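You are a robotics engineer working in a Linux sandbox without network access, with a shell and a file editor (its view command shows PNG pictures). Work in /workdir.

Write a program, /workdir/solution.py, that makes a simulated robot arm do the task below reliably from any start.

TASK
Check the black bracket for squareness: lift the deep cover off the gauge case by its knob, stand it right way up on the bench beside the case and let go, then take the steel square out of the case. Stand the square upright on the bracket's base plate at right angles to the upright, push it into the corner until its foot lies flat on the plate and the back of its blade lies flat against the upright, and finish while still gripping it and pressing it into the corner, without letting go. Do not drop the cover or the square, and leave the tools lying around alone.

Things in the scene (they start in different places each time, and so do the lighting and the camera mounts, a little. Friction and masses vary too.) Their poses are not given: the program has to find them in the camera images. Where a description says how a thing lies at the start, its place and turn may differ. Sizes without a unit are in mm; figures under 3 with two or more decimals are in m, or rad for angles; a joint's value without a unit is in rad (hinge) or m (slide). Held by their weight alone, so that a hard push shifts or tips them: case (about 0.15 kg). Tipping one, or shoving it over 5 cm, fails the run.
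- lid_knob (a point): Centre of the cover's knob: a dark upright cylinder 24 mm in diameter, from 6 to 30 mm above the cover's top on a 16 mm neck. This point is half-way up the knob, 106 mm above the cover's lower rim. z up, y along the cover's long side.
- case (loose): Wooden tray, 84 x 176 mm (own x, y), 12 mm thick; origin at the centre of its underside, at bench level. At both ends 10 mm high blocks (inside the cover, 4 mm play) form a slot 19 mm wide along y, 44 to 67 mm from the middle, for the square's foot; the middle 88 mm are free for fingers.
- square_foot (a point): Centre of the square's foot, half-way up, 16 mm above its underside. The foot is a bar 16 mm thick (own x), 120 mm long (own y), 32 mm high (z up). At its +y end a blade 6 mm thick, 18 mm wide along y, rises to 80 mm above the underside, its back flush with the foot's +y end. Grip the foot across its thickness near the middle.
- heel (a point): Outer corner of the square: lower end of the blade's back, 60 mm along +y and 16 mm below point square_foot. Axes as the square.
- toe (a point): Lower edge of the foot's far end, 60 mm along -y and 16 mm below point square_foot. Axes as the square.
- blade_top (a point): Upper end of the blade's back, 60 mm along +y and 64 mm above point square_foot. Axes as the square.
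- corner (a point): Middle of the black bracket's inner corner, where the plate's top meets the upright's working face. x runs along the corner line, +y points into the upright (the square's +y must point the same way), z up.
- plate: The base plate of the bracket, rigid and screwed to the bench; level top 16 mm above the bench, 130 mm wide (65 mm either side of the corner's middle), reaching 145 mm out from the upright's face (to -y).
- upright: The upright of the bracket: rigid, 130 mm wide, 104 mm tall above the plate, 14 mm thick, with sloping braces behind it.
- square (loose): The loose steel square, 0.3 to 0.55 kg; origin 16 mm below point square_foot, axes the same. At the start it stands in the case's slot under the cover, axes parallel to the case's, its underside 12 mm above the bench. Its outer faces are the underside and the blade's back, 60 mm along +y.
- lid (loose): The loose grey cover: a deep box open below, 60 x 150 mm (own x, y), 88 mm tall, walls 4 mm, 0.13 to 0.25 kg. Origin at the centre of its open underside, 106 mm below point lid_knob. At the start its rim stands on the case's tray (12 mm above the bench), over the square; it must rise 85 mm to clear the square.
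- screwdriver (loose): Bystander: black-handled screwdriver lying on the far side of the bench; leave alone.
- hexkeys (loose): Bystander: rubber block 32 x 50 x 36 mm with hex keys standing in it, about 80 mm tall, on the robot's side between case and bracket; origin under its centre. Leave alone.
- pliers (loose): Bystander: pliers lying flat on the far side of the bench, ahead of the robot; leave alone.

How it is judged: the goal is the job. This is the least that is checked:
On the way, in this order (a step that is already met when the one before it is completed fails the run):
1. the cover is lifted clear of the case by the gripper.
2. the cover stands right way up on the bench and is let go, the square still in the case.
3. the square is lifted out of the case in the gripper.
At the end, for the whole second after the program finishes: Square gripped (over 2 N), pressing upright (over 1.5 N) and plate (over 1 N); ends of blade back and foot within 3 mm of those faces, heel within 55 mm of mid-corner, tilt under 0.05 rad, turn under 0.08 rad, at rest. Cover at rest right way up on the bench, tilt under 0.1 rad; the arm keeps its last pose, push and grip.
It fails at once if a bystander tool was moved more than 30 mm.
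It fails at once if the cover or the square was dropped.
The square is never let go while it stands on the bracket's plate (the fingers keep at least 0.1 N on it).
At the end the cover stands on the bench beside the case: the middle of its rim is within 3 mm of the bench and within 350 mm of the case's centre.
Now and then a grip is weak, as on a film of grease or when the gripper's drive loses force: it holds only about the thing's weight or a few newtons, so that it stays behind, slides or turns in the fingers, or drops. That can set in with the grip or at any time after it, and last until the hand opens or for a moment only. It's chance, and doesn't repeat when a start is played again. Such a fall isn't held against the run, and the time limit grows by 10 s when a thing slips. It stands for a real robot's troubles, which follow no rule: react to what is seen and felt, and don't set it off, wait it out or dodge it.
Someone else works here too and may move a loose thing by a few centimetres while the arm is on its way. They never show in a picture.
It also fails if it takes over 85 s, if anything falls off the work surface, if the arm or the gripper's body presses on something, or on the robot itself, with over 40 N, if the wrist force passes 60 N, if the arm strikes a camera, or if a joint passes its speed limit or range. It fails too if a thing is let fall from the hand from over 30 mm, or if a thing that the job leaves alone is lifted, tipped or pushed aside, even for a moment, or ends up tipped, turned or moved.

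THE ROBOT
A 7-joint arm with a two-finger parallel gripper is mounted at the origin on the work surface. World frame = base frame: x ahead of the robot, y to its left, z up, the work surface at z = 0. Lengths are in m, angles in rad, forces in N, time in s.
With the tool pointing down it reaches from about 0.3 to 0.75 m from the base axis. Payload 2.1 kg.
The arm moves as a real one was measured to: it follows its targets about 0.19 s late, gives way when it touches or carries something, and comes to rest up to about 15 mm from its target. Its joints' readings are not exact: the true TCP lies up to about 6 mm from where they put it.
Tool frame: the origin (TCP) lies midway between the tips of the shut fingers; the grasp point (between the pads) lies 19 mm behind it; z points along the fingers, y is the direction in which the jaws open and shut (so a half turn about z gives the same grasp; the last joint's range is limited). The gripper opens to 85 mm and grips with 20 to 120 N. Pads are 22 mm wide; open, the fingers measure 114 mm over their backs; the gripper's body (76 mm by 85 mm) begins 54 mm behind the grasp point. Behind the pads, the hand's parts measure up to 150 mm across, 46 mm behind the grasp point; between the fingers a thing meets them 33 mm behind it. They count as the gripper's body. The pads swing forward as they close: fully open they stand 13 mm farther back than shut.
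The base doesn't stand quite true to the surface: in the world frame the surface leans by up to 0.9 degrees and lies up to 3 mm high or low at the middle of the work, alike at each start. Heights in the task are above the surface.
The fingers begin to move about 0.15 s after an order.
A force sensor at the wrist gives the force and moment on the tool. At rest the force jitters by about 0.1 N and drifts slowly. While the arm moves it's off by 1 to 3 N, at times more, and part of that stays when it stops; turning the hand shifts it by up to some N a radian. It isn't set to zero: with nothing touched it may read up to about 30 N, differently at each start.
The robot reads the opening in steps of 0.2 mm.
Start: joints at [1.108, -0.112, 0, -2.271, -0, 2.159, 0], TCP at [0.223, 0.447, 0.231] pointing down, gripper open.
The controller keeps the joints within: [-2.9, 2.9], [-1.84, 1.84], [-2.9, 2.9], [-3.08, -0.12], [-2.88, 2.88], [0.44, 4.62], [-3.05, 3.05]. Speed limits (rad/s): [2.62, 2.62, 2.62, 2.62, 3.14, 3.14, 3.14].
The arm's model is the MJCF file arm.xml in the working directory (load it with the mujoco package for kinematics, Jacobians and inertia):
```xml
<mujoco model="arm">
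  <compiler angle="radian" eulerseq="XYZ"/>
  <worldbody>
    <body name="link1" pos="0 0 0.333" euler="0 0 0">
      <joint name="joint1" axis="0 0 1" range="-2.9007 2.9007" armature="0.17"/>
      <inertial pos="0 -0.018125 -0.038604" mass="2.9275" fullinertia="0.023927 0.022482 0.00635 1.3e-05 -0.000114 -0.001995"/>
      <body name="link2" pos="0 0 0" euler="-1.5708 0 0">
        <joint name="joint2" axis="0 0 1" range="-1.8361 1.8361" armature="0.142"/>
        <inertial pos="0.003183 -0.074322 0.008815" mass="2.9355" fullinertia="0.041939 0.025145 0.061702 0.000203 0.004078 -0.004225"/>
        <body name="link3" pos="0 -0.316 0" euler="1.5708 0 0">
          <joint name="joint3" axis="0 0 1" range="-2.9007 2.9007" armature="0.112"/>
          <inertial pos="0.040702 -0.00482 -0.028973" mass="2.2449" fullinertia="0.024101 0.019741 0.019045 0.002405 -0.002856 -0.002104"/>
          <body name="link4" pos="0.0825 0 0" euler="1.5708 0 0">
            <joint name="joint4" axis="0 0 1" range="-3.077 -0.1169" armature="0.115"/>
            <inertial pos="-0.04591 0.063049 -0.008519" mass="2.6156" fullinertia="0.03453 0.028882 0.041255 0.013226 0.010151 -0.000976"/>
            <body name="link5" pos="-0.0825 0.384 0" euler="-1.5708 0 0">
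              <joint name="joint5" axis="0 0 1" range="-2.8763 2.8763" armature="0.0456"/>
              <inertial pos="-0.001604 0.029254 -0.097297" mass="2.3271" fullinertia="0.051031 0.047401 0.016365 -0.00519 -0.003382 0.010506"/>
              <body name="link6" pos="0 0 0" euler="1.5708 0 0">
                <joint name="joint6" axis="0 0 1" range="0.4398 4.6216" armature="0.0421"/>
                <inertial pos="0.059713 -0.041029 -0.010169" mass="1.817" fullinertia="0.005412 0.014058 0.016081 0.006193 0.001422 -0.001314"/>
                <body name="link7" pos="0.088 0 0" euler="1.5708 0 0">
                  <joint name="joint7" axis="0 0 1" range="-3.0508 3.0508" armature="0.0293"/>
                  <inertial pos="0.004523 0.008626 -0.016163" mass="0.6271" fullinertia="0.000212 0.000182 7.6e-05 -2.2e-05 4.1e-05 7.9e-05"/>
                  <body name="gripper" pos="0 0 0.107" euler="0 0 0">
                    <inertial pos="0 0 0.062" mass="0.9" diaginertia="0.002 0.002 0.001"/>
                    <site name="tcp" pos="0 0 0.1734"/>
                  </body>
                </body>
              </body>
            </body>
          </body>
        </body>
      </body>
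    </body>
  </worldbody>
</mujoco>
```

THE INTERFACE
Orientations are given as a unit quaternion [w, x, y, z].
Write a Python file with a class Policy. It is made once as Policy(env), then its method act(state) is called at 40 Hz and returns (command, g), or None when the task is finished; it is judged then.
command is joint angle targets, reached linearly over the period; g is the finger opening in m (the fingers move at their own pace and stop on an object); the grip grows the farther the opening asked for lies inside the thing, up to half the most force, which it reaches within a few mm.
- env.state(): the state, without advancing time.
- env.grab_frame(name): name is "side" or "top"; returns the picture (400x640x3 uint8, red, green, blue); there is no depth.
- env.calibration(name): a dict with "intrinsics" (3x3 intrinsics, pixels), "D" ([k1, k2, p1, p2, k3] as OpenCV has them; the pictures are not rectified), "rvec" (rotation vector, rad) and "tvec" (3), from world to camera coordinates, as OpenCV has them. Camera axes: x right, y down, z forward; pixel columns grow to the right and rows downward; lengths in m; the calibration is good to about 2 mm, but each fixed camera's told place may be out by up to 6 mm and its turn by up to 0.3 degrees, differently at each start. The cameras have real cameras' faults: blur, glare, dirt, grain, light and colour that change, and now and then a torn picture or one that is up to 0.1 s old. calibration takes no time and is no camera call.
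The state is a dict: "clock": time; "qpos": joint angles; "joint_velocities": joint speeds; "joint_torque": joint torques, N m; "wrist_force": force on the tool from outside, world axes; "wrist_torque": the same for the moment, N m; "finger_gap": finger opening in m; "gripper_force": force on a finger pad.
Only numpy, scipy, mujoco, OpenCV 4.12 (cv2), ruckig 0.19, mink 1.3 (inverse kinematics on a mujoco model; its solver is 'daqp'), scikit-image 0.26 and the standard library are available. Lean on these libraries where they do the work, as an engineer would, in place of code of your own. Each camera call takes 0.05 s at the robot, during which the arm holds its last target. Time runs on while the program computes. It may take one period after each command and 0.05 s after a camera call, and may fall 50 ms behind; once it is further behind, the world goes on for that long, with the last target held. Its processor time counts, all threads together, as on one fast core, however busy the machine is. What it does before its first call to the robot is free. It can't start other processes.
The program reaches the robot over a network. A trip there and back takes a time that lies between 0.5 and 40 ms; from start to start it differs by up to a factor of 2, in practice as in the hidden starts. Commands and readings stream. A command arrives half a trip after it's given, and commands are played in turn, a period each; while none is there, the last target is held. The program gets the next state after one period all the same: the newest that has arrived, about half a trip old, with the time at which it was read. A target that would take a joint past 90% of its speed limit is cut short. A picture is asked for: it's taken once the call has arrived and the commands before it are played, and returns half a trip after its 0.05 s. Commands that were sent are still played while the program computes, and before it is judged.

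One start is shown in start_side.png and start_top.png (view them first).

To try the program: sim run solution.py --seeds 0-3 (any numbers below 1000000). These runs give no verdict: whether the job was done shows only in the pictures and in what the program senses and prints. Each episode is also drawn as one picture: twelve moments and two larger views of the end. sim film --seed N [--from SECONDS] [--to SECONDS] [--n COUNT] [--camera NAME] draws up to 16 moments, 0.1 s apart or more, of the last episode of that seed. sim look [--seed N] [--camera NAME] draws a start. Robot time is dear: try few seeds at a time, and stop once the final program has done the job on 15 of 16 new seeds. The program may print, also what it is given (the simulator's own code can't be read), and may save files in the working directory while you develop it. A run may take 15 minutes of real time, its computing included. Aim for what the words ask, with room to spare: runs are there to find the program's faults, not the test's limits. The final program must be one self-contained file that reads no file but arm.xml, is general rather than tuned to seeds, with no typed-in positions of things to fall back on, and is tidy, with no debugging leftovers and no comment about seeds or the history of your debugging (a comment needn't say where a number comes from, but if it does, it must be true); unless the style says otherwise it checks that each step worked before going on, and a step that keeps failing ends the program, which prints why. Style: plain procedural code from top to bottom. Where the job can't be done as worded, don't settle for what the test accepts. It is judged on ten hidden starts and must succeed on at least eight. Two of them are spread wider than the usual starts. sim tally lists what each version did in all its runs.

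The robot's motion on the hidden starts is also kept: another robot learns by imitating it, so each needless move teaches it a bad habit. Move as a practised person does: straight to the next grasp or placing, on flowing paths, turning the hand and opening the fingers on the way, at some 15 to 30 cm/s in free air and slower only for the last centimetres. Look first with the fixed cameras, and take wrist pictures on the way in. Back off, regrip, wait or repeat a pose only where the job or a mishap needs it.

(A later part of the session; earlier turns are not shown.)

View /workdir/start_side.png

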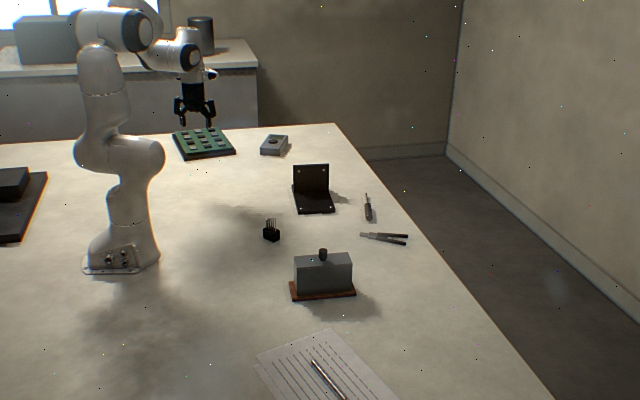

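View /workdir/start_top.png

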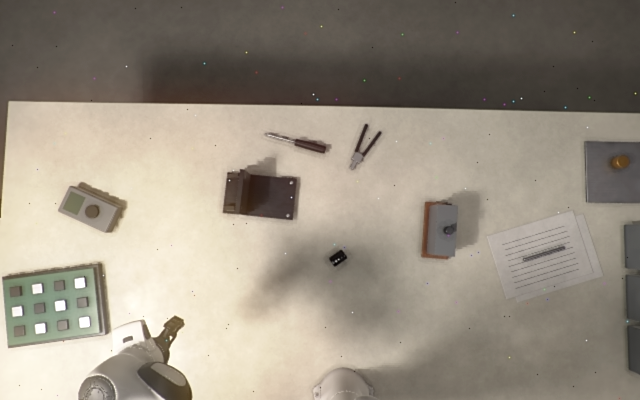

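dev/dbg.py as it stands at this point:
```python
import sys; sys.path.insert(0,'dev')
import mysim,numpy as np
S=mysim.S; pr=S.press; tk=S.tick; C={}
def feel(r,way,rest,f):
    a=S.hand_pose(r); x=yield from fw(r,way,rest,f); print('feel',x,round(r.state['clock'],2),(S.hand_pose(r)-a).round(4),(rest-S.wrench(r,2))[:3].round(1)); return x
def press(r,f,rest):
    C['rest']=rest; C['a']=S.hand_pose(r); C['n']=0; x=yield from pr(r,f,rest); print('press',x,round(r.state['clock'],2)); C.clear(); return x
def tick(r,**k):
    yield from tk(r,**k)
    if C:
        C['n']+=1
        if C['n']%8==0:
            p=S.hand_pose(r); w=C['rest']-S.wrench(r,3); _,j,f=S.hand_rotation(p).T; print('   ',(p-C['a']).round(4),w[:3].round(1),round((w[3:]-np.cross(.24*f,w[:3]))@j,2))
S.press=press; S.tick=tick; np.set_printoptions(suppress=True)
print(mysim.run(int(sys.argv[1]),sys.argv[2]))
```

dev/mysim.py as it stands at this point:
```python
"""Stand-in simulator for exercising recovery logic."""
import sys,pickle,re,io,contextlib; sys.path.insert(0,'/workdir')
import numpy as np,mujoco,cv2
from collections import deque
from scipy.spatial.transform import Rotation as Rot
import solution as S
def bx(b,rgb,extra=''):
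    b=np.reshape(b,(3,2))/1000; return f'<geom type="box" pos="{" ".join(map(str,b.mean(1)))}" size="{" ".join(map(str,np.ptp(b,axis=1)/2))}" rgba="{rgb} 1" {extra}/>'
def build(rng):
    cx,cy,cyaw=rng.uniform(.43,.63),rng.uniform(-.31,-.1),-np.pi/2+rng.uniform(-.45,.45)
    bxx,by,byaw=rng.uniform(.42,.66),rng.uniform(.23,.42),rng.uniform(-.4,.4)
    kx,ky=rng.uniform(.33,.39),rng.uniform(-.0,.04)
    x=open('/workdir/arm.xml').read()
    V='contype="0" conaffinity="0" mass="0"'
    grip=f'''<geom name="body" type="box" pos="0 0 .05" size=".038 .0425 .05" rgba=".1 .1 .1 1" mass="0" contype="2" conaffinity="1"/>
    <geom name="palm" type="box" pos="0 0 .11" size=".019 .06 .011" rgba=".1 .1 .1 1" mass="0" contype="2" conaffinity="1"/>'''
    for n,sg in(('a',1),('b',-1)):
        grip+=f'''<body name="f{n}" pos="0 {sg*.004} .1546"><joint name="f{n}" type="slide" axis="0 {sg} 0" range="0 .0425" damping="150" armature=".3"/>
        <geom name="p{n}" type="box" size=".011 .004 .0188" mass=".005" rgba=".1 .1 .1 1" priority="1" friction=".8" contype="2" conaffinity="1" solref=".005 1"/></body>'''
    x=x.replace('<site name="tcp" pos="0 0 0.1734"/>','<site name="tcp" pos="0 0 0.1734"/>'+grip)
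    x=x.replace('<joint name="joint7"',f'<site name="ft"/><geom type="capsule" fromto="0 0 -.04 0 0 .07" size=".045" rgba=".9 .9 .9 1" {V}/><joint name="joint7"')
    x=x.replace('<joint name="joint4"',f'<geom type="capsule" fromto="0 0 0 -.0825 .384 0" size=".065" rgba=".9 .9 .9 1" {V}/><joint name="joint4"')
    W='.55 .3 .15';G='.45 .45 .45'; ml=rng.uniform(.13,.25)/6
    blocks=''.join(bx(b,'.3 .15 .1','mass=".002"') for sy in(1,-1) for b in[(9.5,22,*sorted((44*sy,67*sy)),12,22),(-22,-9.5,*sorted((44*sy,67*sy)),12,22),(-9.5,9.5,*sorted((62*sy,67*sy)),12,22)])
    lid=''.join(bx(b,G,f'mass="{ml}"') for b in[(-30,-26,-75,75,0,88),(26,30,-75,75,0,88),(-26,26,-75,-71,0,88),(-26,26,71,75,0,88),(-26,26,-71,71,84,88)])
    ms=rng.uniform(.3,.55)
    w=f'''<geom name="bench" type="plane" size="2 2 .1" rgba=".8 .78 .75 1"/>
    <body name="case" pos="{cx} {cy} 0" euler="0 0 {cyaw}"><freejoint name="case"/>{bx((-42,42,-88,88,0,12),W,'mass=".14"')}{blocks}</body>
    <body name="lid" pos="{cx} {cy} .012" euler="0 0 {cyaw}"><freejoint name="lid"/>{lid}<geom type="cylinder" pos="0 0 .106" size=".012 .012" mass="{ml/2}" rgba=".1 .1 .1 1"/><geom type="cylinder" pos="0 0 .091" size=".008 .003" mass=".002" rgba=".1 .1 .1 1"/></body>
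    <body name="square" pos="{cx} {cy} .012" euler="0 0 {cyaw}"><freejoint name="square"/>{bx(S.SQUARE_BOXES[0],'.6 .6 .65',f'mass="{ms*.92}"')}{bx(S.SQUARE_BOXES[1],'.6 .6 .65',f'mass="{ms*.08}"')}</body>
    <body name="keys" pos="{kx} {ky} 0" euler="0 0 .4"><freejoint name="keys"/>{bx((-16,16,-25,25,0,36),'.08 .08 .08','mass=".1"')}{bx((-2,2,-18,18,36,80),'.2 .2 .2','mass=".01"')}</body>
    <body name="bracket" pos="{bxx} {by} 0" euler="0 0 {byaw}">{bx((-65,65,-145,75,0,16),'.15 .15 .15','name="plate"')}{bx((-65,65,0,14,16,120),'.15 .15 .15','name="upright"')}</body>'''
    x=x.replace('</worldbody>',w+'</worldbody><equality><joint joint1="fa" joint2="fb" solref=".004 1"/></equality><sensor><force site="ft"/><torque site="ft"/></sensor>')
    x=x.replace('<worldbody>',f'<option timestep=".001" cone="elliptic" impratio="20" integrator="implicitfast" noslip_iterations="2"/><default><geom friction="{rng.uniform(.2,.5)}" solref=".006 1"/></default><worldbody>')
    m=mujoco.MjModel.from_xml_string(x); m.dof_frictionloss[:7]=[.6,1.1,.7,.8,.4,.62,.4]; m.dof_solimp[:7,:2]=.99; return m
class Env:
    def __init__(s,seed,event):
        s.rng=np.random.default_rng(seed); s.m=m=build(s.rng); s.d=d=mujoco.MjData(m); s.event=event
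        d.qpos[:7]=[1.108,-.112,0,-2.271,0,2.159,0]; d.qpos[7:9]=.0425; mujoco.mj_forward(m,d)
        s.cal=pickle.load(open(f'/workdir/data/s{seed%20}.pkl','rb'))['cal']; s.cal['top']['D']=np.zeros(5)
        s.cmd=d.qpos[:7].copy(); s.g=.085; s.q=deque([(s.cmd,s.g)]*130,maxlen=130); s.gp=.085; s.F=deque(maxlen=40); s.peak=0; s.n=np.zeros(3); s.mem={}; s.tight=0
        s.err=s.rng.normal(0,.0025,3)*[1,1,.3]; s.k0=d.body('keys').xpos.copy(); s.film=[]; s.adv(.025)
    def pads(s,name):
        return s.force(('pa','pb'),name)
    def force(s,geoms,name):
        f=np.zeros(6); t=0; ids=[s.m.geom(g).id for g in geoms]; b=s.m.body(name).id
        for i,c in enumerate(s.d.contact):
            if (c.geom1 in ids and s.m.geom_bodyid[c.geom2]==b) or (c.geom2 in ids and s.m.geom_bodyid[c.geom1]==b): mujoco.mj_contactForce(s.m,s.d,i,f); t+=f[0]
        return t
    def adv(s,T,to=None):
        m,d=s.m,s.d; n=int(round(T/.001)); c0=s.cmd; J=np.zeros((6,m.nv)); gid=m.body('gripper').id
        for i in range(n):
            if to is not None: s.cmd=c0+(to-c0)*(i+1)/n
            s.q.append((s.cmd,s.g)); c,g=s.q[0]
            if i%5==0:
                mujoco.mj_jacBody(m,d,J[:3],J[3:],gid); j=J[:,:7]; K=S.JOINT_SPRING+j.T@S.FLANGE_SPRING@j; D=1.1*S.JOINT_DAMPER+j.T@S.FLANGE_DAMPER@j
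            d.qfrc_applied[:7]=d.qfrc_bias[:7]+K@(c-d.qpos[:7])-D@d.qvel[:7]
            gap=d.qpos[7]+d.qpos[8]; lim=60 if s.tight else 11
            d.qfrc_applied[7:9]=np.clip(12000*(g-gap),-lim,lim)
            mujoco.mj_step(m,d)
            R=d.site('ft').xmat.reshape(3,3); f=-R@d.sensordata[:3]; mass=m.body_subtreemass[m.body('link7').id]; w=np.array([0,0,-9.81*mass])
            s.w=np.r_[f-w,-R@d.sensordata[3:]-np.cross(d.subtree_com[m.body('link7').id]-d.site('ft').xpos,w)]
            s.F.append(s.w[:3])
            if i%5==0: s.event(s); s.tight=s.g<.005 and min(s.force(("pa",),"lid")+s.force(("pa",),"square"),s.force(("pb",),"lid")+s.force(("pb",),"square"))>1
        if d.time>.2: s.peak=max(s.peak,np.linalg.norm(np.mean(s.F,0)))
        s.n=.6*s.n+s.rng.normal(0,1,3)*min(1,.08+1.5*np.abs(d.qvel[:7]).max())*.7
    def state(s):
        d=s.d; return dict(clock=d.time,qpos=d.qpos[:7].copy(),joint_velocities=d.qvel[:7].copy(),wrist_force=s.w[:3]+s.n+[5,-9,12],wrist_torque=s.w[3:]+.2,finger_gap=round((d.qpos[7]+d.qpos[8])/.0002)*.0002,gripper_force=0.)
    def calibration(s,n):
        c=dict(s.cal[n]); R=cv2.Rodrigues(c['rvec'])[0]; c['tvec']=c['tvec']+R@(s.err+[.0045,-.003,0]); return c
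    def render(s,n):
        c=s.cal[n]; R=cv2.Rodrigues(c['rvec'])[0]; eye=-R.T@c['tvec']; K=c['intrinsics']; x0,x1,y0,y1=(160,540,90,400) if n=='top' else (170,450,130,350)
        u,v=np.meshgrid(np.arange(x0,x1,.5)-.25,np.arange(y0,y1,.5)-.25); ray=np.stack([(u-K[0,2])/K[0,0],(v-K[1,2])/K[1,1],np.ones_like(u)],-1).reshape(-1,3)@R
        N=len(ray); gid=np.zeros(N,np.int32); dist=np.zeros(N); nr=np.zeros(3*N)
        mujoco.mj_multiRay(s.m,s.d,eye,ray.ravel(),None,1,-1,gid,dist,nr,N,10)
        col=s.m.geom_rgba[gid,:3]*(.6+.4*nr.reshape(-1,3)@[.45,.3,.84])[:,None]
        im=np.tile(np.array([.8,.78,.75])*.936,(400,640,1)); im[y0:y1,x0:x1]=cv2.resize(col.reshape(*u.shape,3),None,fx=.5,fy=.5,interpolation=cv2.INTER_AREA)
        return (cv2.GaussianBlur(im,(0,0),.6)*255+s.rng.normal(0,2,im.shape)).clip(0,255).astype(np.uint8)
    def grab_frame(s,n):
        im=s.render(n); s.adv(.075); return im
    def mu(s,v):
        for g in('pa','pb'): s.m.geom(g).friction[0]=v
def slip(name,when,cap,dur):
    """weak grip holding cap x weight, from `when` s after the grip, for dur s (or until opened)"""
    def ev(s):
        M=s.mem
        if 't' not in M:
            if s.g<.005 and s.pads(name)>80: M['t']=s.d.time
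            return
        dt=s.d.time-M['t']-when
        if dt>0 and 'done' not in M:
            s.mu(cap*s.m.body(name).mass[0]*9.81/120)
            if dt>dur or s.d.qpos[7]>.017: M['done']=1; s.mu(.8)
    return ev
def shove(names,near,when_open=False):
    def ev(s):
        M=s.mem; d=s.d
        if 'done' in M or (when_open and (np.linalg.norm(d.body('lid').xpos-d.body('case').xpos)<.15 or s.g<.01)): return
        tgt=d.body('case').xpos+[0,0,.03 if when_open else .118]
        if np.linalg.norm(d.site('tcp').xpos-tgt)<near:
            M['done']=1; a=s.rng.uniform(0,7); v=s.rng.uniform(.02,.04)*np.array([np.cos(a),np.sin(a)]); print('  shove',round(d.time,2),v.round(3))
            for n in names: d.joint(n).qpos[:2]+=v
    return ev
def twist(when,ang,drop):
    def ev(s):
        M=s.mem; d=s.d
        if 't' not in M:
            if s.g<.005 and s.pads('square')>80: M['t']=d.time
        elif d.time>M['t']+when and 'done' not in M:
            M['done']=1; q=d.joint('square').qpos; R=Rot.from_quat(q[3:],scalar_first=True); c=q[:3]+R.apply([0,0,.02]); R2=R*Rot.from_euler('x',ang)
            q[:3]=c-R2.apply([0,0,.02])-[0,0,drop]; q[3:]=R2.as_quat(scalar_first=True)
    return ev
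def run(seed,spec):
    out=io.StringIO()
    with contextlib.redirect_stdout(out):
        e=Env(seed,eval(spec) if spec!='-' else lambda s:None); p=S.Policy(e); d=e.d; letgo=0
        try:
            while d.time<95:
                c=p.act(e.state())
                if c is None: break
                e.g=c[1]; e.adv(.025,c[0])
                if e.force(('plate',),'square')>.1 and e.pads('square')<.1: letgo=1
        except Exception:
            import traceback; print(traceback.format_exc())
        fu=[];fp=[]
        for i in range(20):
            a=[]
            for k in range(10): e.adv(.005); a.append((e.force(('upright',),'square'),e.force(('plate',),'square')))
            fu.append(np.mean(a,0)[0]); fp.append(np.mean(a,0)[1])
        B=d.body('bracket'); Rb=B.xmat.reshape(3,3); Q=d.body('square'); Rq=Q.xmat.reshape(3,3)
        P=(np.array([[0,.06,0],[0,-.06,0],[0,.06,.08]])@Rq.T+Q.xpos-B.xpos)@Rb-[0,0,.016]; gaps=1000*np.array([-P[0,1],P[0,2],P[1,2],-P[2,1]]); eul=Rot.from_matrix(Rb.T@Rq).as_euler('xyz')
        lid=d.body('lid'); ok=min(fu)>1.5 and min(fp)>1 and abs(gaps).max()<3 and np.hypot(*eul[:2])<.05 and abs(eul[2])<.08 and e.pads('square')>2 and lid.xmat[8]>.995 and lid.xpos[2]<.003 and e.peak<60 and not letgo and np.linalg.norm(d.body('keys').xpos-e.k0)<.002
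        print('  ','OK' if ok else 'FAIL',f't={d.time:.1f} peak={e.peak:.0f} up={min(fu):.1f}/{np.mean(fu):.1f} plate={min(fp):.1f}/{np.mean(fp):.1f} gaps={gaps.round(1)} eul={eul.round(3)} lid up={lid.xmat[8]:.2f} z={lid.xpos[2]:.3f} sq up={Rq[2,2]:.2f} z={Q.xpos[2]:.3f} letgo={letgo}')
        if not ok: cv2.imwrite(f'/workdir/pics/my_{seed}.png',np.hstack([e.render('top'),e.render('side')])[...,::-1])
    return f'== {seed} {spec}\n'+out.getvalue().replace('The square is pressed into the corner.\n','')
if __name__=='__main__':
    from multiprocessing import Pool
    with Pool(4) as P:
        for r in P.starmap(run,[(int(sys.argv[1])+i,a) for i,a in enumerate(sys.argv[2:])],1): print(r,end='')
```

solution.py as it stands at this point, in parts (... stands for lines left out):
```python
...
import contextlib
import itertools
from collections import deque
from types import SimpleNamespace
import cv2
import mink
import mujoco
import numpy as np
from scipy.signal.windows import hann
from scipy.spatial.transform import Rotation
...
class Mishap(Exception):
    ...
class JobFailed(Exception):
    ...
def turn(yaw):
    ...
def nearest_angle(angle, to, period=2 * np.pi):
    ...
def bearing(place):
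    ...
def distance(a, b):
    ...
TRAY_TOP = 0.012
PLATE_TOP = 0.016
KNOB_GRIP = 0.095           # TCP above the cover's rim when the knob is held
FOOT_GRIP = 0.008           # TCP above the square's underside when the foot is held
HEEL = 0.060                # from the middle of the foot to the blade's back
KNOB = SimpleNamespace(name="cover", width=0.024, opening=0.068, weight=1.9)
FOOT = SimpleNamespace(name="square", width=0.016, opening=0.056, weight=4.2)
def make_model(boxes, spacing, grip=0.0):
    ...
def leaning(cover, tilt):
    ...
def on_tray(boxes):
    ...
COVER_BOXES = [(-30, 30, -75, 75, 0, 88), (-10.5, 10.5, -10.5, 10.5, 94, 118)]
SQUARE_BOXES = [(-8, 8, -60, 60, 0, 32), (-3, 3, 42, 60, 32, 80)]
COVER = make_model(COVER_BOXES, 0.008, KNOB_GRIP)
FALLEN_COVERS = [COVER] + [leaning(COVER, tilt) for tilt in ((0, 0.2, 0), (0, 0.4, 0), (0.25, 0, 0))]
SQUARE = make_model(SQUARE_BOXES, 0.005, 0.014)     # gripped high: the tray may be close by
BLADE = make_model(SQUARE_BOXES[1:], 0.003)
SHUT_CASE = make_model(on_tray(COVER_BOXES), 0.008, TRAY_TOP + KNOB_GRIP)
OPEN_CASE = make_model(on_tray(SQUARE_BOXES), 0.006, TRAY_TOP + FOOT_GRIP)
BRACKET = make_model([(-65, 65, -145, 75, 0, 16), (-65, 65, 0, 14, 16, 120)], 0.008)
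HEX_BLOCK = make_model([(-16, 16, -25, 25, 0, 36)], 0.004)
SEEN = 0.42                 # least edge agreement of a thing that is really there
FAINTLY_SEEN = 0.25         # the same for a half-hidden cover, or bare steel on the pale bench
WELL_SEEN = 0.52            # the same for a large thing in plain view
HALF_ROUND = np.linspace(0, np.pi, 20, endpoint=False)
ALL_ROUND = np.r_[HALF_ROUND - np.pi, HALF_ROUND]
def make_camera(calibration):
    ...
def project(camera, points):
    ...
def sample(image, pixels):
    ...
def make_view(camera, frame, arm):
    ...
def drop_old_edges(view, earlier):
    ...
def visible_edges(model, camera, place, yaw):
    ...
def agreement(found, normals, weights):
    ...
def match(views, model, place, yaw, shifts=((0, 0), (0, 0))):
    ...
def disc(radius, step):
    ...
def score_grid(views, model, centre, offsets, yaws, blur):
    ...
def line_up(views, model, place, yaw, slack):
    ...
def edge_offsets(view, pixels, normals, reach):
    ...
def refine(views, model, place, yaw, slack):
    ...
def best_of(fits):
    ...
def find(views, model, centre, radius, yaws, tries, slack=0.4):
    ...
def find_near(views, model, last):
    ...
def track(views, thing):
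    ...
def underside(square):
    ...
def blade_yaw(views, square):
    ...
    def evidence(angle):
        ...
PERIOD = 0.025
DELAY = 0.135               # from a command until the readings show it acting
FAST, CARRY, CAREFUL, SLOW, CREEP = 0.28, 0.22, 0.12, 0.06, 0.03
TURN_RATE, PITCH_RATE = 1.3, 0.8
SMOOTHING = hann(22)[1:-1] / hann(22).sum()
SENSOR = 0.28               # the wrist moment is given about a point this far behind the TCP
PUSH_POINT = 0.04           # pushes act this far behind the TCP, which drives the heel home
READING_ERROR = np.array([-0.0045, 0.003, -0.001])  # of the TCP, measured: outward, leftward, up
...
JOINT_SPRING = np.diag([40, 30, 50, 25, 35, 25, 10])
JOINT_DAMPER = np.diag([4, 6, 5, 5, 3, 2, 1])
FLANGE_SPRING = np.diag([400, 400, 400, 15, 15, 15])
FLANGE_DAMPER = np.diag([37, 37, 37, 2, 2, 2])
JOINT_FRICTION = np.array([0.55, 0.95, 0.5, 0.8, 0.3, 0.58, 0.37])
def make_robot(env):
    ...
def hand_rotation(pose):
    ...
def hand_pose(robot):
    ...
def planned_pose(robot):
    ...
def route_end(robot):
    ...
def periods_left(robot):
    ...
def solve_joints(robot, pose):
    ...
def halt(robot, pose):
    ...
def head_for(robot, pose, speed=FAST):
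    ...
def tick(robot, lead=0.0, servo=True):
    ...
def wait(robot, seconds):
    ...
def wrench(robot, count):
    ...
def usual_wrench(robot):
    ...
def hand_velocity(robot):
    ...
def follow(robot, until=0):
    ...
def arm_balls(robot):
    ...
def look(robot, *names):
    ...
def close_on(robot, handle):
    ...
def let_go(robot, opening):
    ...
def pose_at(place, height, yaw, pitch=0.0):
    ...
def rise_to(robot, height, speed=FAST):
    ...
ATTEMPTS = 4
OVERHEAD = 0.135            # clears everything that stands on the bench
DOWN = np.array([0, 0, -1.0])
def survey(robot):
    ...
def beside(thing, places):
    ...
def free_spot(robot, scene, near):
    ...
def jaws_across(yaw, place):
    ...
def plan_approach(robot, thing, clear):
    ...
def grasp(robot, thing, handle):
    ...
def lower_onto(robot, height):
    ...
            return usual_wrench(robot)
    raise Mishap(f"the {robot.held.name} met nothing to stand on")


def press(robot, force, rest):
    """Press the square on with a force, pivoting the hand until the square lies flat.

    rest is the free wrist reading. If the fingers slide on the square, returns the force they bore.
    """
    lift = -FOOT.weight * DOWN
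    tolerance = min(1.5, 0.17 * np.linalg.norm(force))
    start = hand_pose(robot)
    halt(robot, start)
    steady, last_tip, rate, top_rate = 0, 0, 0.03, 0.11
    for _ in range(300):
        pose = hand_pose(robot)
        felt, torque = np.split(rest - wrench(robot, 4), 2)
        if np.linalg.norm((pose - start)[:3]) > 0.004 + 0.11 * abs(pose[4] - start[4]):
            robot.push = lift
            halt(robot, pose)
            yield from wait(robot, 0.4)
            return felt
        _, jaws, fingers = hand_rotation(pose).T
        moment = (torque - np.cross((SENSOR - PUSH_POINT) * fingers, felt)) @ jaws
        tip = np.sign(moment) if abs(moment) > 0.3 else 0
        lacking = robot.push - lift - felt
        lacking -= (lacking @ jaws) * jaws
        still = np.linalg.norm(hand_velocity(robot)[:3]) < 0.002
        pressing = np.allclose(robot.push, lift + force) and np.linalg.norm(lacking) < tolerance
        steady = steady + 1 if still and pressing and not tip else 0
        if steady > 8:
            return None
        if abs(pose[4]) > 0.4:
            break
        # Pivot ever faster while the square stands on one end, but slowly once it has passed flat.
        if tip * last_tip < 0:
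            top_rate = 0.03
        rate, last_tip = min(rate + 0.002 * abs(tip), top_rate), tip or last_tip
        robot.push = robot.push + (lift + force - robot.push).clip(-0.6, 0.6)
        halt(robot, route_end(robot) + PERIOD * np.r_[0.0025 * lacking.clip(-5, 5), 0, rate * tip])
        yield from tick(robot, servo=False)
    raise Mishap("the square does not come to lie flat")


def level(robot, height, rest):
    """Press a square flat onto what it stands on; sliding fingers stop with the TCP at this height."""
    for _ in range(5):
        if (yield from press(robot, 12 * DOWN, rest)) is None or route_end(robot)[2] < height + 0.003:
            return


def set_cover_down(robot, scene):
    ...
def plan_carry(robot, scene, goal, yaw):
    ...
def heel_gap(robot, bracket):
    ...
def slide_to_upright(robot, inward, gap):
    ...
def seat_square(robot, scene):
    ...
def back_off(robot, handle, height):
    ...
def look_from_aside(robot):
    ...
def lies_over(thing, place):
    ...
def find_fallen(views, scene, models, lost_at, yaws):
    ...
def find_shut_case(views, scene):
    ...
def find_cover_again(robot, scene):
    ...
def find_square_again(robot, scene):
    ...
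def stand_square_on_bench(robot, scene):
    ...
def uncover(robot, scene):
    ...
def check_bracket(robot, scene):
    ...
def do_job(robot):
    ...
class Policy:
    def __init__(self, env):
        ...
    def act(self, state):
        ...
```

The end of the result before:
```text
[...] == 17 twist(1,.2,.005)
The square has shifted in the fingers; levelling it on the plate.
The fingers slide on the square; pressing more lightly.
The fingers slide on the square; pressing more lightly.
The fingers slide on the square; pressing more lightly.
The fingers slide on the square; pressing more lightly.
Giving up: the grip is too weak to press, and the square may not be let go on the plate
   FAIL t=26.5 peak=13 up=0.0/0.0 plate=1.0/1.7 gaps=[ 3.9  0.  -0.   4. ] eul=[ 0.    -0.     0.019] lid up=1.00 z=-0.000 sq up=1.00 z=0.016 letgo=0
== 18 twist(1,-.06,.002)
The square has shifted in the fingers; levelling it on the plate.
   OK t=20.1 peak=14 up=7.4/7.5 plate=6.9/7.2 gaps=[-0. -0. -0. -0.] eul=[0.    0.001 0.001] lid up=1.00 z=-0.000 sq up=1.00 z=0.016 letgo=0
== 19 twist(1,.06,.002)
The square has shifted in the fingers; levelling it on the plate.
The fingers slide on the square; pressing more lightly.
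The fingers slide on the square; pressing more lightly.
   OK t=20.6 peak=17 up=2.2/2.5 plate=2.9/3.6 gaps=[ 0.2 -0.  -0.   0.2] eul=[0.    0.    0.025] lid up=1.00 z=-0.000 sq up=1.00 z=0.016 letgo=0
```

```bash
cd /workdir && cp dev/solution_before_adaptive.py solution.py && sed -i 's/noslip_iterations="2"/noslip_iterations="12"/' dev/mysim.py && cat > dev/weak.sh <<'E'
OPENBLAS_NUM_THREADS=1 timeout 3000 python dev/mysim.py 4 "slip('square',0,1.5,99)" "slip('square',3.8,1.,99)" "slip('square',3.8,1.5,99)" "slip('square',4.2,1.2,99)" "slip('square',4.5,.8,99)" "slip('square',4.,2,99)" "slip('square',5,1.,99)" "slip('square',0,2,99)" "slip('square',4.5,1.2,99)" "slip('square',4.5,1.2,99)" "slip('square',4.5,1.2,99)" "slip('square',5.5,1.2,99)" | sed 's/The fingers slide.*/slide/; s/gaps.*//' | tr '\n' ' ' | sed 's/==/\n==/g'; echo
E
bash dev/weak.sh
python - <<'E'
s=open('solution.py').read()
s=s.replace("""    rest is the free wrist reading. Returns False if the fingers slide on the square.
""","""    rest is the free wrist reading. If the fingers slide on the square, returns the force they bore.
""")
s=s.replace("""        pose = hand_pose(robot)
        if np.linalg.norm((pose - start)[:3]) > 0.004 + 0.11 * abs(pose[4] - start[4]):
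            robot.push = lift
            halt(robot, pose)
            yield from wait(robot, 0.4)
            return False
        felt, torque = np.split(rest - wrench(robot, 4), 2)
""","""        pose = hand_pose(robot)
        felt, torque = np.split(rest - wrench(robot, 4), 2)
        if np.linalg.norm((pose - start)[:3]) > 0.004 + 0.11 * abs(pose[4] - start[4]):
            robot.push = lift
            halt(robot, pose)
            yield from wait(robot, 0.4)
            return felt
""")
s=s.replace("""        if steady > 8:
            return True
""","""        if steady > 8:
            return None
""")
s=s.replace("""        if (yield from press(robot, 12 * DOWN, rest)) or route_end(robot)[2] < height + 0.003:
""","""        if (yield from press(robot, 12 * DOWN, rest)) is None or route_end(robot)[2] < height + 0.003:
""")
s=s.replace("""    for force in (8, 6, 3) if firm else (3,):
        if (yield from press(robot, force * inward + max(force, FOOT.weight) * DOWN, rest)):
            break
        print("The fingers slide on the square; pressing more lightly.")
""","""    force = 8 if firm else 3.5
    for _ in range(ATTEMPTS):
        borne = yield from press(robot, force * inward + max(force, 3.5) * DOWN, rest)
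        if borne is None:
            break
        print("The fingers slide on the square; pressing more lightly.")
        force = np.clip(0.85 * borne @ inward, max(2.5, 0.55 * force), force)
""")
s=s.replace("(gap + 0.016)","(gap + 0.014)")
open('solution.py','w').write(s)
E
bash dev/weak.sh
```

```text

== 4 slip('square',0,1.5,99) The square has shifted in the fingers; levelling it on the plate. slide slide    OK t=23.2 peak=12 up=2.4/3.0 plate=4.5/5.8  
== 5 slip('square',3.8,1.,99) slide slide    FAIL t=20.2 peak=17 up=1.1/1.9 plate=3.3/4.4  
== 6 slip('square',3.8,1.5,99)    FAIL t=18.9 peak=11 up=0.0/0.0 plate=3.0/4.4  
== 7 slip('square',4.2,1.2,99)    FAIL t=17.7 peak=12 up=0.0/0.0 plate=2.8/4.3  
== 8 slip('square',4.5,.8,99) slide Giving up: the grip is too weak to press, and the square may not be let go on the plate    FAIL t=16.4 peak=14 up=0.5/1.1 plate=2.2/3.2  
== 9 slip('square',4.,2,99) slide    OK t=18.3 peak=13 up=5.4/5.7 plate=4.8/5.2  
== 10 slip('square',5,1.,99) slide slide slide Giving up: the grip is too weak to press, and the square may not be let go on the plate    FAIL t=21.6 peak=14 up=0.7/1.4 plate=2.2/3.5  
== 11 slip('square',0,2,99) The square has shifted in the fingers; levelling it on the plate.    OK t=17.0 peak=13 up=6.0/6.5 plate=6.7/7.3  
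== 12 slip('square',4.5,1.2,99) slide slide    FAIL t=19.4 peak=10 up=1.5/2.5 plate=2.6/4.0  
== 13 slip('square',4.5,1.2,99) slide    OK t=17.0 peak=12 up=4.1/5.1 plate=4.8/5.5  
== 14 slip('square',4.5,1.2,99) slide slide Giving up: the hand has slid so far along the square that it may touch the upright    FAIL t=20.6 peak=14 up=0.9/2.3 plate=2.3/3.7  
== 15 slip('square',5.5,1.2,99) slide    OK t=19.0 peak=16 up=4.6/5.0 plate=5.1/6.2  

== 4 slip('square',0,1.5,99) The square has shifted in the fingers; levelling it on the plate. slide    OK t=22.2 peak=12 up=4.7/4.8 plate=7.9/8.0  
== 5 slip('square',3.8,1.,99) slide slide slide slide Giving up: the grip is too weak to press, and the square may not be let go on the plate    FAIL t=24.5 peak=17 up=0.3/1.1 plate=2.3/3.7  
== 6 slip('square',3.8,1.5,99) slide    FAIL t=18.9 peak=11 up=0.0/0.0 plate=2.5/3.8  
== 7 slip('square',4.2,1.2,99) slide slide    FAIL t=17.9 peak=12 up=0.6/2.0 plate=2.9/3.8  
== 8 slip('square',4.5,.8,99) slide slide Giving up: the hand has slid so far along the square that it may touch the upright    FAIL t=19.8 peak=14 up=0.0/0.0 plate=2.9/4.1  
== 9 slip('square',4.,2,99) slide    OK t=18.5 peak=13 up=5.4/5.8 plate=5.2/5.5  
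== 10 slip('square',5,1.,99) slide slide slide slide Giving up: the grip is too weak to press, and the square may not be let go on the plate    FAIL t=24.0 peak=14 up=0.0/1.3 plate=2.4/3.7  
== 11 slip('square',0,2,99) The square has shifted in the fingers; levelling it on the plate.    OK t=17.1 peak=13 up=6.0/6.4 plate=6.7/7.2  
== 12 slip('square',4.5,1.2,99) slide    OK t=17.5 peak=10 up=2.4/3.8 plate=2.1/4.1  
== 13 slip('square',4.5,1.2,99) slide    OK t=16.7 peak=12 up=4.1/4.8 plate=4.2/5.0  
== 14 slip('square',4.5,1.2,99) slide slide slide Giving up: the hand has slid so far along the square that it may touch the upright    FAIL t=24.3 peak=14 up=0.0/0.0 plate=3.2/4.3  
== 15 slip('square',5.5,1.2,99) slide    OK t=17.8 peak=16 up=3.9/4.6 plate=3.7/5.0
```

```bash
cd /workdir && python - <<'E'
m=open('dev/mysim.py').read()
m=m.replace("""    kx,ky=rng.uniform(.33,.39),rng.uniform(-.0,.04)
""","""    kx,ky=rng.uniform(.33,.39),rng.uniform(-.0,.04)
    if os.environ.get('WIDE'):
        e=lambda c,h:c+h*rng.choice([-1,1])*rng.uniform(.6,1.45)
        cx,cy,cyaw,bxx,by,byaw=e(.53,.1),e(-.205,.1),e(-np.pi/2,.45),e(.54,.11),e(.325,.09),e(0,.4)
        if np.hypot(cx-kx,cy-ky)<.2: kx,ky=.3,.08
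        print('  ',np.round([cx,cy,cyaw,bxx,by,byaw,kx,ky],2))
""").replace("import sys,pickle","import os,sys,pickle").replace("(160,540,90,400) if n=='top' else (170,450,130,350)","(120,580,50,400) if n=='top' else (130,500,110,390)").replace('noslip_iterations="12"','noslip_iterations="4"')
open('dev/mysim.py','w').write(m)
E
WIDE=1 OPENBLAS_NUM_THREADS=1 timeout 3400 python dev/mysim.py 100 - - - - - - - - - - - - - - - - - - - -
```

```text
== 100 -
   [ 0.45 -0.06 -1.06  0.42  0.42  0.58  0.3   0.08]
   OK t=15.8 peak=17 up=8.6/8.6 plate=7.5/7.9 gaps=[-0. -0. -0. -0.] eul=[ 0.     0.    -0.001] lid up=1.00 z=-0.000 sq up=1.00 z=0.016 letgo=0
== 101 -
   [ 0.45 -0.08 -2.02  0.61  0.42  0.37  0.3   0.08]
   OK t=15.2 peak=14 up=8.8/9.4 plate=8.0/8.1 gaps=[-0. -0. -0. -0.] eul=[0.    0.002 0.   ] lid up=1.00 z=-0.000 sq up=1.00 z=0.016 letgo=0
== 102 -
   [ 0.61 -0.14 -2.14  0.42  0.19  0.55  0.38  0.02]
   OK t=16.4 peak=13 up=8.1/9.0 plate=5.3/6.3 gaps=[-0. -0. -0.  0.] eul=[ 0.    -0.001  0.001] lid up=1.00 z=-0.000 sq up=1.00 z=0.016 letgo=0
== 103 -
   [ 0.63 -0.1  -1.13  0.7   0.39 -0.33  0.35  0.03]
   OK t=17.4 peak=17 up=8.1/8.4 plate=6.7/7.0 gaps=[-0.  0. -0. -0.] eul=[0.    0.004 0.002] lid up=1.00 z=-0.000 sq up=1.00 z=0.016 letgo=0
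== 104 -
   [ 0.66 -0.14 -2.13  0.68  0.42 -0.36  0.37  0.02]
   OK t=17.1 peak=12 up=8.2/8.6 plate=6.4/6.7 gaps=[0. 0. 0. 0.] eul=[-0.     0.003  0.008] lid up=1.00 z=-0.000 sq up=1.00 z=0.016 letgo=0
== 105 -
   [ 0.61 -0.1  -1.22  0.63  0.42 -0.39  0.38  0.02]
The fingers slide on the square; pressing more lightly.
The fingers slide on the square; pressing more lightly.
The fingers slide on the square; pressing more lightly.
The fingers slide on the square; pressing more lightly.
Giving up: the grip is too weak to press, and the square may not be let go on the plate
   FAIL t=21.7 peak=14 up=0.0/0.0 plate=1.9/2.0 gaps=[2.8 2.1 0.  4.2] eul=[0.018 0.003 0.015] lid up=1.00 z=-0.000 sq up=1.00 z=0.017 letgo=0
== 106 -
   [ 0.59 -0.32 -2.21  0.46  0.27 -0.48  0.35  0.01]
   OK t=17.1 peak=13 up=8.9/9.5 plate=5.9/7.1 gaps=[-0.  0.  0. -0.] eul=[ 0.     0.005 -0.   ] lid up=1.00 z=-0.000 sq up=1.00 z=0.016 letgo=0
== 107 -
   [ 0.66 -0.28 -1.86  0.46  0.45  0.34  0.35  0.04]
   OK t=17.7 peak=11 up=8.8/9.8 plate=8.0/8.6 gaps=[-0. -0. -0. -0.] eul=[0.    0.002 0.003] lid up=1.00 z=-0.000 sq up=1.00 z=0.016 letgo=0
== 108 -
   [ 0.42 -0.31 -2.    0.62  0.39  0.36  0.36  0.04]
   OK t=18.1 peak=13 up=9.1/9.1 plate=8.6/8.6 gaps=[-0. -0. -0. -0.] eul=[ 0.     0.    -0.001] lid up=1.00 z=-0.000 sq up=1.00 z=0.016 letgo=0
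== 109 -
   [ 0.67 -0.06 -2.1   0.63  0.21  0.57  0.34  0.02]
   OK t=16.3 peak=12 up=9.4/9.7 plate=7.1/7.8 gaps=[-0. -0. -0. -0.] eul=[ 0.    -0.003  0.003] lid up=1.00 z=-0.000 sq up=1.00 z=0.016 letgo=0
== 110 -
   [ 0.63 -0.31 -1.28  0.41  0.22 -0.39  0.33  0.03]
   OK t=18.2 peak=12 up=8.0/8.3 plate=6.9/7.3 gaps=[ 0.1 -0.   0.   0. ] eul=[-0.     0.003 -0.01 ] lid up=1.00 z=-0.000 sq up=1.00 z=0.016 letgo=0
== 111 -
   [ 0.45 -0.29 -1.87  0.64  0.45 -0.34  0.38  0.04]
   OK t=18.9 peak=12 up=7.4/7.5 plate=6.6/6.7 gaps=[0. 0. 0. 0.] eul=[-0.     0.005  0.004] lid up=1.00 z=-0.000 sq up=1.00 z=0.016 letgo=0
== 112 -
   [ 0.65 -0.27 -2.21  0.68  0.23  0.3   0.38  0.01]
   OK t=16.8 peak=10 up=8.1/8.7 plate=8.0/9.2 gaps=[ 0. -0. -0.  0.] eul=[0.    0.001 0.006] lid up=1.00 z=-0.000 sq up=1.00 z=0.016 letgo=0
== 113 -
   [ 0.41 -0.31 -1.95  0.62  0.22 -0.52  0.36  0.01]
   OK t=16.7 peak=13 up=9.6/12.0 plate=9.6/10.0 gaps=[-0. -0. -0. -0.] eul=[0.    0.004 0.003] lid up=1.00 z=-0.000 sq up=1.00 z=0.016 letgo=0
== 114 -
   [ 0.46 -0.13 -2.05  0.46  0.19 -0.52  0.3   0.08]
The fingers slide on the square; pressing more lightly.
The fingers slide on the square; pressing more lightly.
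The fingers slide on the square; pressing more lightly.
The fingers slide on the square; pressing more lightly.
Giving up: the grip is too weak to press, and the square may not be let go on the plate
   FAIL t=21.2 peak=15 up=0.0/0.0 plate=2.8/3.2 gaps=[ 9.   1.8  0.  10.2] eul=[ 0.015  0.004 -0.026] lid up=1.00 z=-0.000 sq up=1.00 z=0.017 letgo=0
== 115 -
   [ 0.43 -0.28 -2.02  0.46  0.22 -0.45  0.37  0.02]
   OK t=16.8 peak=16 up=9.6/9.9 plate=7.0/7.7 gaps=[-0.  0. -0.  0.] eul=[ 0.     0.003 -0.003] lid up=1.00 z=-0.000 sq up=1.00 z=0.016 letgo=0
== 116 -
   [ 0.63 -0.29 -0.94  0.39  0.4  -0.56  0.35  0.02]
   OK t=18.1 peak=13 up=7.0/7.5 plate=7.2/7.6 gaps=[ 0. -0. -0.  0.] eul=[ 0.     0.002 -0.008] lid up=1.00 z=-0.000 sq up=1.00 z=0.016 letgo=0
== 117 -
   [ 0.42 -0.34 -1.3   0.39  0.21  0.47  0.37  0.02]
   OK t=16.9 peak=11 up=8.0/8.4 plate=6.2/7.0 gaps=[-0. -0. -0.  0.] eul=[ 0.     0.003 -0.003] lid up=1.00 z=-0.000 sq up=1.00 z=0.016 letgo=0
== 118 -
   [ 0.4  -0.27 -2.1   0.65  0.43 -0.41  0.37  0.04]
   OK t=18.0 peak=13 up=8.4/8.8 plate=6.8/7.0 gaps=[0. 0. 0. 0.] eul=[0.    0.004 0.003] lid up=1.00 z=-0.000 sq up=1.00 z=0.016 letgo=0
== 119 -
   [ 0.67 -0.13 -1.92  0.67  0.41  0.28  0.36  0.  ]
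   OK t=16.5 peak=13 up=8.7/9.1 plate=8.2/8.4 gaps=[ 0. -0. -0.  0.] eul=[-0.     0.003  0.009] lid up=1.00 z=-0.000 sq up=1.00 z=0.016 letgo=0
```

```bash
cd /workdir && cat > dev/dbg.py <<'E'
import sys; sys.path.insert(0,'dev')
import mysim,numpy as np
S=mysim.S; fw=S.feel_way; pr=S.press; tk=S.tick; C={}
def feel(r,way,rest,f):
    a=S.hand_pose(r)
    if f>4: C.update(rest=rest,a=a,n=0,k=2); print('mu',r.env.m.geom('plate').friction[0])
    x=yield from fw(r,way,rest,f); print('feel',x,round(r.state['clock'],2),(S.hand_pose(r)-a).round(4),(rest-S.wrench(r,2))[:3].round(1)); C.clear(); return x
def press(r,f,rest):
    C.update(rest=rest,a=S.hand_pose(r),n=0,k=8); x=yield from pr(r,f,rest); print('press',x,round(r.state['clock'],2)); C.clear(); return x
def tick(r,**k):
    yield from tk(r,**k)
    if C:
        C['n']+=1
        if C['n']%C['k']==0:
            p=S.hand_pose(r); w=C['rest']-S.wrench(r,3); _,j,f=S.hand_rotation(p).T; print('   ',(p-C['a']).round(4),w[:3].round(1),round((w[3:]-np.cross(.24*f,w[:3]))@j,2))
S.feel_way=feel; S.press=press; S.tick=tick; np.set_printoptions(suppress=True)
print(mysim.run(int(sys.argv[1]),sys.argv[2]))
E
export WIDE=1 OPENBLAS_NUM_THREADS=1; python dev/dbg.py 105 - > /tmp/7.txt & python dev/dbg.py 114 - > /tmp/8.txt & wait; head -40 /tmp/7.txt; head -40 /tmp/8.txt
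```

```text
== 105 -
   [ 0.61 -0.1  -1.22  0.63  0.42 -0.39  0.38  0.02]
feel True 6.65 [ 0.0031 -0.001  -0.034  -0.      0.0014] [ 2.5 -1.3 -9.3]
feel True 12.97 [ 0.0027  0.0014 -0.0351  0.0035  0.0006] [  5.2   4.9 -17.1]
mu 0.43598272383002945
feel True 13.0 [ 0.      0.      0.      0.     -0.0001] [  5.5   5.2 -18.8]
    [ 0.      0.0001  0.      0.0001 -0.0002] [-0.1  0.4 -4.5] 0.02
    [-0.0001  0.0006  0.      0.0006 -0.0009] [-0.4  3.3 -7.4] 0.57
    [-0.001   0.0069  0.0005  0.0047 -0.0083] [  1.2   4.8 -12. ] 1.09
    [-0.0011  0.0099  0.0007  0.0076 -0.0106] [-0.1 -0.5 -1.4] 0.07
press [ 0.54231718  4.016648   -9.66501991] 13.95
The fingers slide on the square; pressing more lightly.
    [ 0.0009 -0.0018 -0.0001 -0.0026  0.0009] [-0.3  0.5 -0.8] -0.0
    [ 0.0001 -0.0003 -0.     -0.0012  0.0003] [-0.7  1.1 -2.4] 0.15
    [-0.001   0.0022  0.0001  0.0007 -0.0011] [-0.5  1.3 -3.3] 0.21
    [-0.0014  0.0035  0.0001  0.0023 -0.0015] [ 0.2  1.8 -4.3] 0.33
    [-0.0011  0.0046  0.0002  0.0035 -0.0024] [ 0.8  2.  -4.9] 0.37
    [-0.0008  0.0054  0.0002  0.0043 -0.0031] [-0.   0.  -0.5] 0.0
press [ 0.57915301  1.87019279 -4.67574698] 15.27
The fingers slide on the square; pressing more lightly.
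    [ 0.     -0.     -0.     -0.0003 -0.0001] [-0.2  0.  -1.3] 0.05
    [-0.      0.     -0.     -0.0004 -0.0002] [-0.6  0.6 -2.3] 0.13
    [-0.0001  0.0001 -0.     -0.0003 -0.0001] [-0.6  1.  -2.7] 0.19
    [-0.0001  0.0002 -0.     -0.0001 -0.0001] [-0.6  1.2 -3.3] 0.21
    [-0.0003  0.0004 -0.      0.0003 -0.0001] [-0.2  1.4 -3.9] 0.29
    [-0.0005  0.0007 -0.      0.0008 -0.0001] [-0.4  1.4 -3.7] 0.3
    [-0.0006  0.001  -0.      0.0013 -0.0001] [-0.7  1.5 -3.6] 0.25
    [-0.0009  0.0014 -0.      0.002  -0.0002] [-0.4  1.3 -3.5] 0.27
    [-0.001   0.002  -0.      0.0028 -0.0003] [-0.1  1.5 -3.6] 0.27
    [-0.001   0.0025 -0.      0.0034 -0.0006] [ 0.1  1.5 -3.7] 0.31
    [-0.0009  0.003   0.      0.0041 -0.001 ] [ 0.4  1.7 -3.9] 0.31
    [-0.0006  0.0043  0.0001  0.0053 -0.002 ] [ 0.6  1.8 -4.3] 0.34
    [-0.0003  0.0052  0.0001  0.0058 -0.0023] [-0.4 -0.2 -2.1] 0.12
    [-0.0002  0.0051  0.0001  0.0039 -0.003 ] [-0.5 -0.6 -2.2] 0.08
press [ 0.59965187  1.81078075 -4.25362293] 18.07
The fingers slide on the square; pressing more lightly.
    [ 0.     -0.      0.     -0.0002 -0.0001] [-0.9  0.  -2.5] 0.1
    [-0.      0.      0.     -0.0003 -0.0001] [-0.7  0.5 -2.3] 0.13
    [-0.0001  0.0002  0.      0.     -0.0001] [-0.5  0.8 -2.4] 0.2
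    [-0.0003  0.0006  0.      0.0006 -0.0001] [-0.6  1.1 -2.8] 0.18
== 114 -
   [ 0.46 -0.13 -2.05  0.46  0.19 -0.52  0.3   0.08]
feel True 6.38 [ 0.0026 -0.0017 -0.0342 -0.      0.0012] [ 0.2 -2.2 -8.2]
feel True 13.12 [-0.0009 -0.0004 -0.0363 -0.005  -0.0003] [  6.9   2.9 -20.4]
mu 0.3193578937363948
feel True 13.15 [ 0.0002  0.      0.0001 -0.0009 -0.0004] [  6.8   3.1 -21.7]
    [ 0.0002  0.     -0.     -0.002  -0.0002] [ 0.6 -0.1 -7.6] 0.23
    [ 0.0008  0.0014  0.0001 -0.0001 -0.0009] [ 1.2  2.6 -7.9] 0.64
    [ 0.0029  0.009   0.0003  0.0044 -0.0039] [ 0.4  1.4 -5.4] 0.46
    [ 0.0037  0.0086  0.0004 -0.0041 -0.0055] [-0.2 -1.3 -3.5] 0.25
press [ 0.79733248  1.98792388 -6.00810027] 14.02
The fingers slide on the square; pressing more lightly.
    [ 0.0005 -0.0021 -0.     -0.0055  0.0001] [-0.3  0.4 -1.9] 0.14
    [ 0.0003 -0.0007  0.     -0.0052 -0.0008] [-0.1  1.1 -3.5] 0.3
    [ 0.0002  0.0016  0.0001 -0.0015 -0.0017] [-0.2 -0.  -0.6] 0.04
    [ 0.0011  0.0033  0.0002  0.0016 -0.0025] [ 0.4  0.8 -3.4] 0.26
    [ 0.0023  0.0048  0.0002  0.003  -0.0035] [ 0.9  1.2 -4.7] 0.37
    [ 0.0027  0.0049  0.0003 -0.0035 -0.0054] [-1.  -0.9 -3.9] 0.23
press [ 0.58065995  0.90906551 -3.71906034] 15.32
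The fingers slide on the square; pressing more lightly.
    [ 0.     -0.      0.     -0.0011 -0.0003] [-0.5  0.5 -3.5] 0.24
    [ 0.0001 -0.      0.     -0.0026 -0.0007] [-0.8  0.4 -2.7] 0.18
    [ 0.0001 -0.      0.     -0.0028 -0.0007] [-0.8  0.4 -2.3] 0.17
    [ 0.0001 -0.      0.     -0.0028 -0.0007] [-0.6  0.3 -1.8] 0.13
    [ 0.      0.0001  0.     -0.0025 -0.0007] [-0.4  0.7 -2.2] 0.16
    [ 0.0001  0.0005  0.     -0.0016 -0.0008] [ 0.1  0.9 -3. ] 0.26
    [ 0.0003  0.0012  0.     -0.0005 -0.0011] [ 0.2  1.  -3.4] 0.29
    [ 0.0007  0.0018  0.0001  0.0004 -0.0015] [ 0.3  0.9 -3.7] 0.32
    [ 0.0013  0.0027  0.0001  0.0017 -0.0021] [ 0.6  1.1 -4.1] 0.31
    [ 0.0023  0.0039  0.0002  0.0029 -0.0029] [ 0.5  1.  -4.1] 0.34
    [ 0.0029  0.0044  0.0002 -0.0011 -0.0039] [-1.2 -0.5 -3.9] 0.23
press [ 0.49826719  1.00040344 -4.24537039] 17.7
The fingers slide on the square; pressing more lightly.
    [ 0.     -0.      0.     -0.001  -0.0003] [-0.7  0.3 -3.4] 0.27
    [ 0.0001 -0.      0.     -0.0021 -0.0006] [-1.   0.5 -3.1] 0.22
    [ 0.0001 -0.      0.     -0.0023 -0.0006] [-0.7  0.5 -2.5] 0.17
    [ 0.     -0.      0.     -0.0025 -0.0007] [-0.2  0.4 -2. ] 0.16
    [-0.      0.0001 -0.     -0.0026 -0.0006] [-0.2  0.7 -2.3] 0.2
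    [-0.      0.0003 -0.     -0.0022 -0.0007] [-0.   1.  -2.8] 0.22
    [ 0.0001  0.0008  0.     -0.0011 -0.0009] [ 0.3  1.  -3.6] 0.29
```

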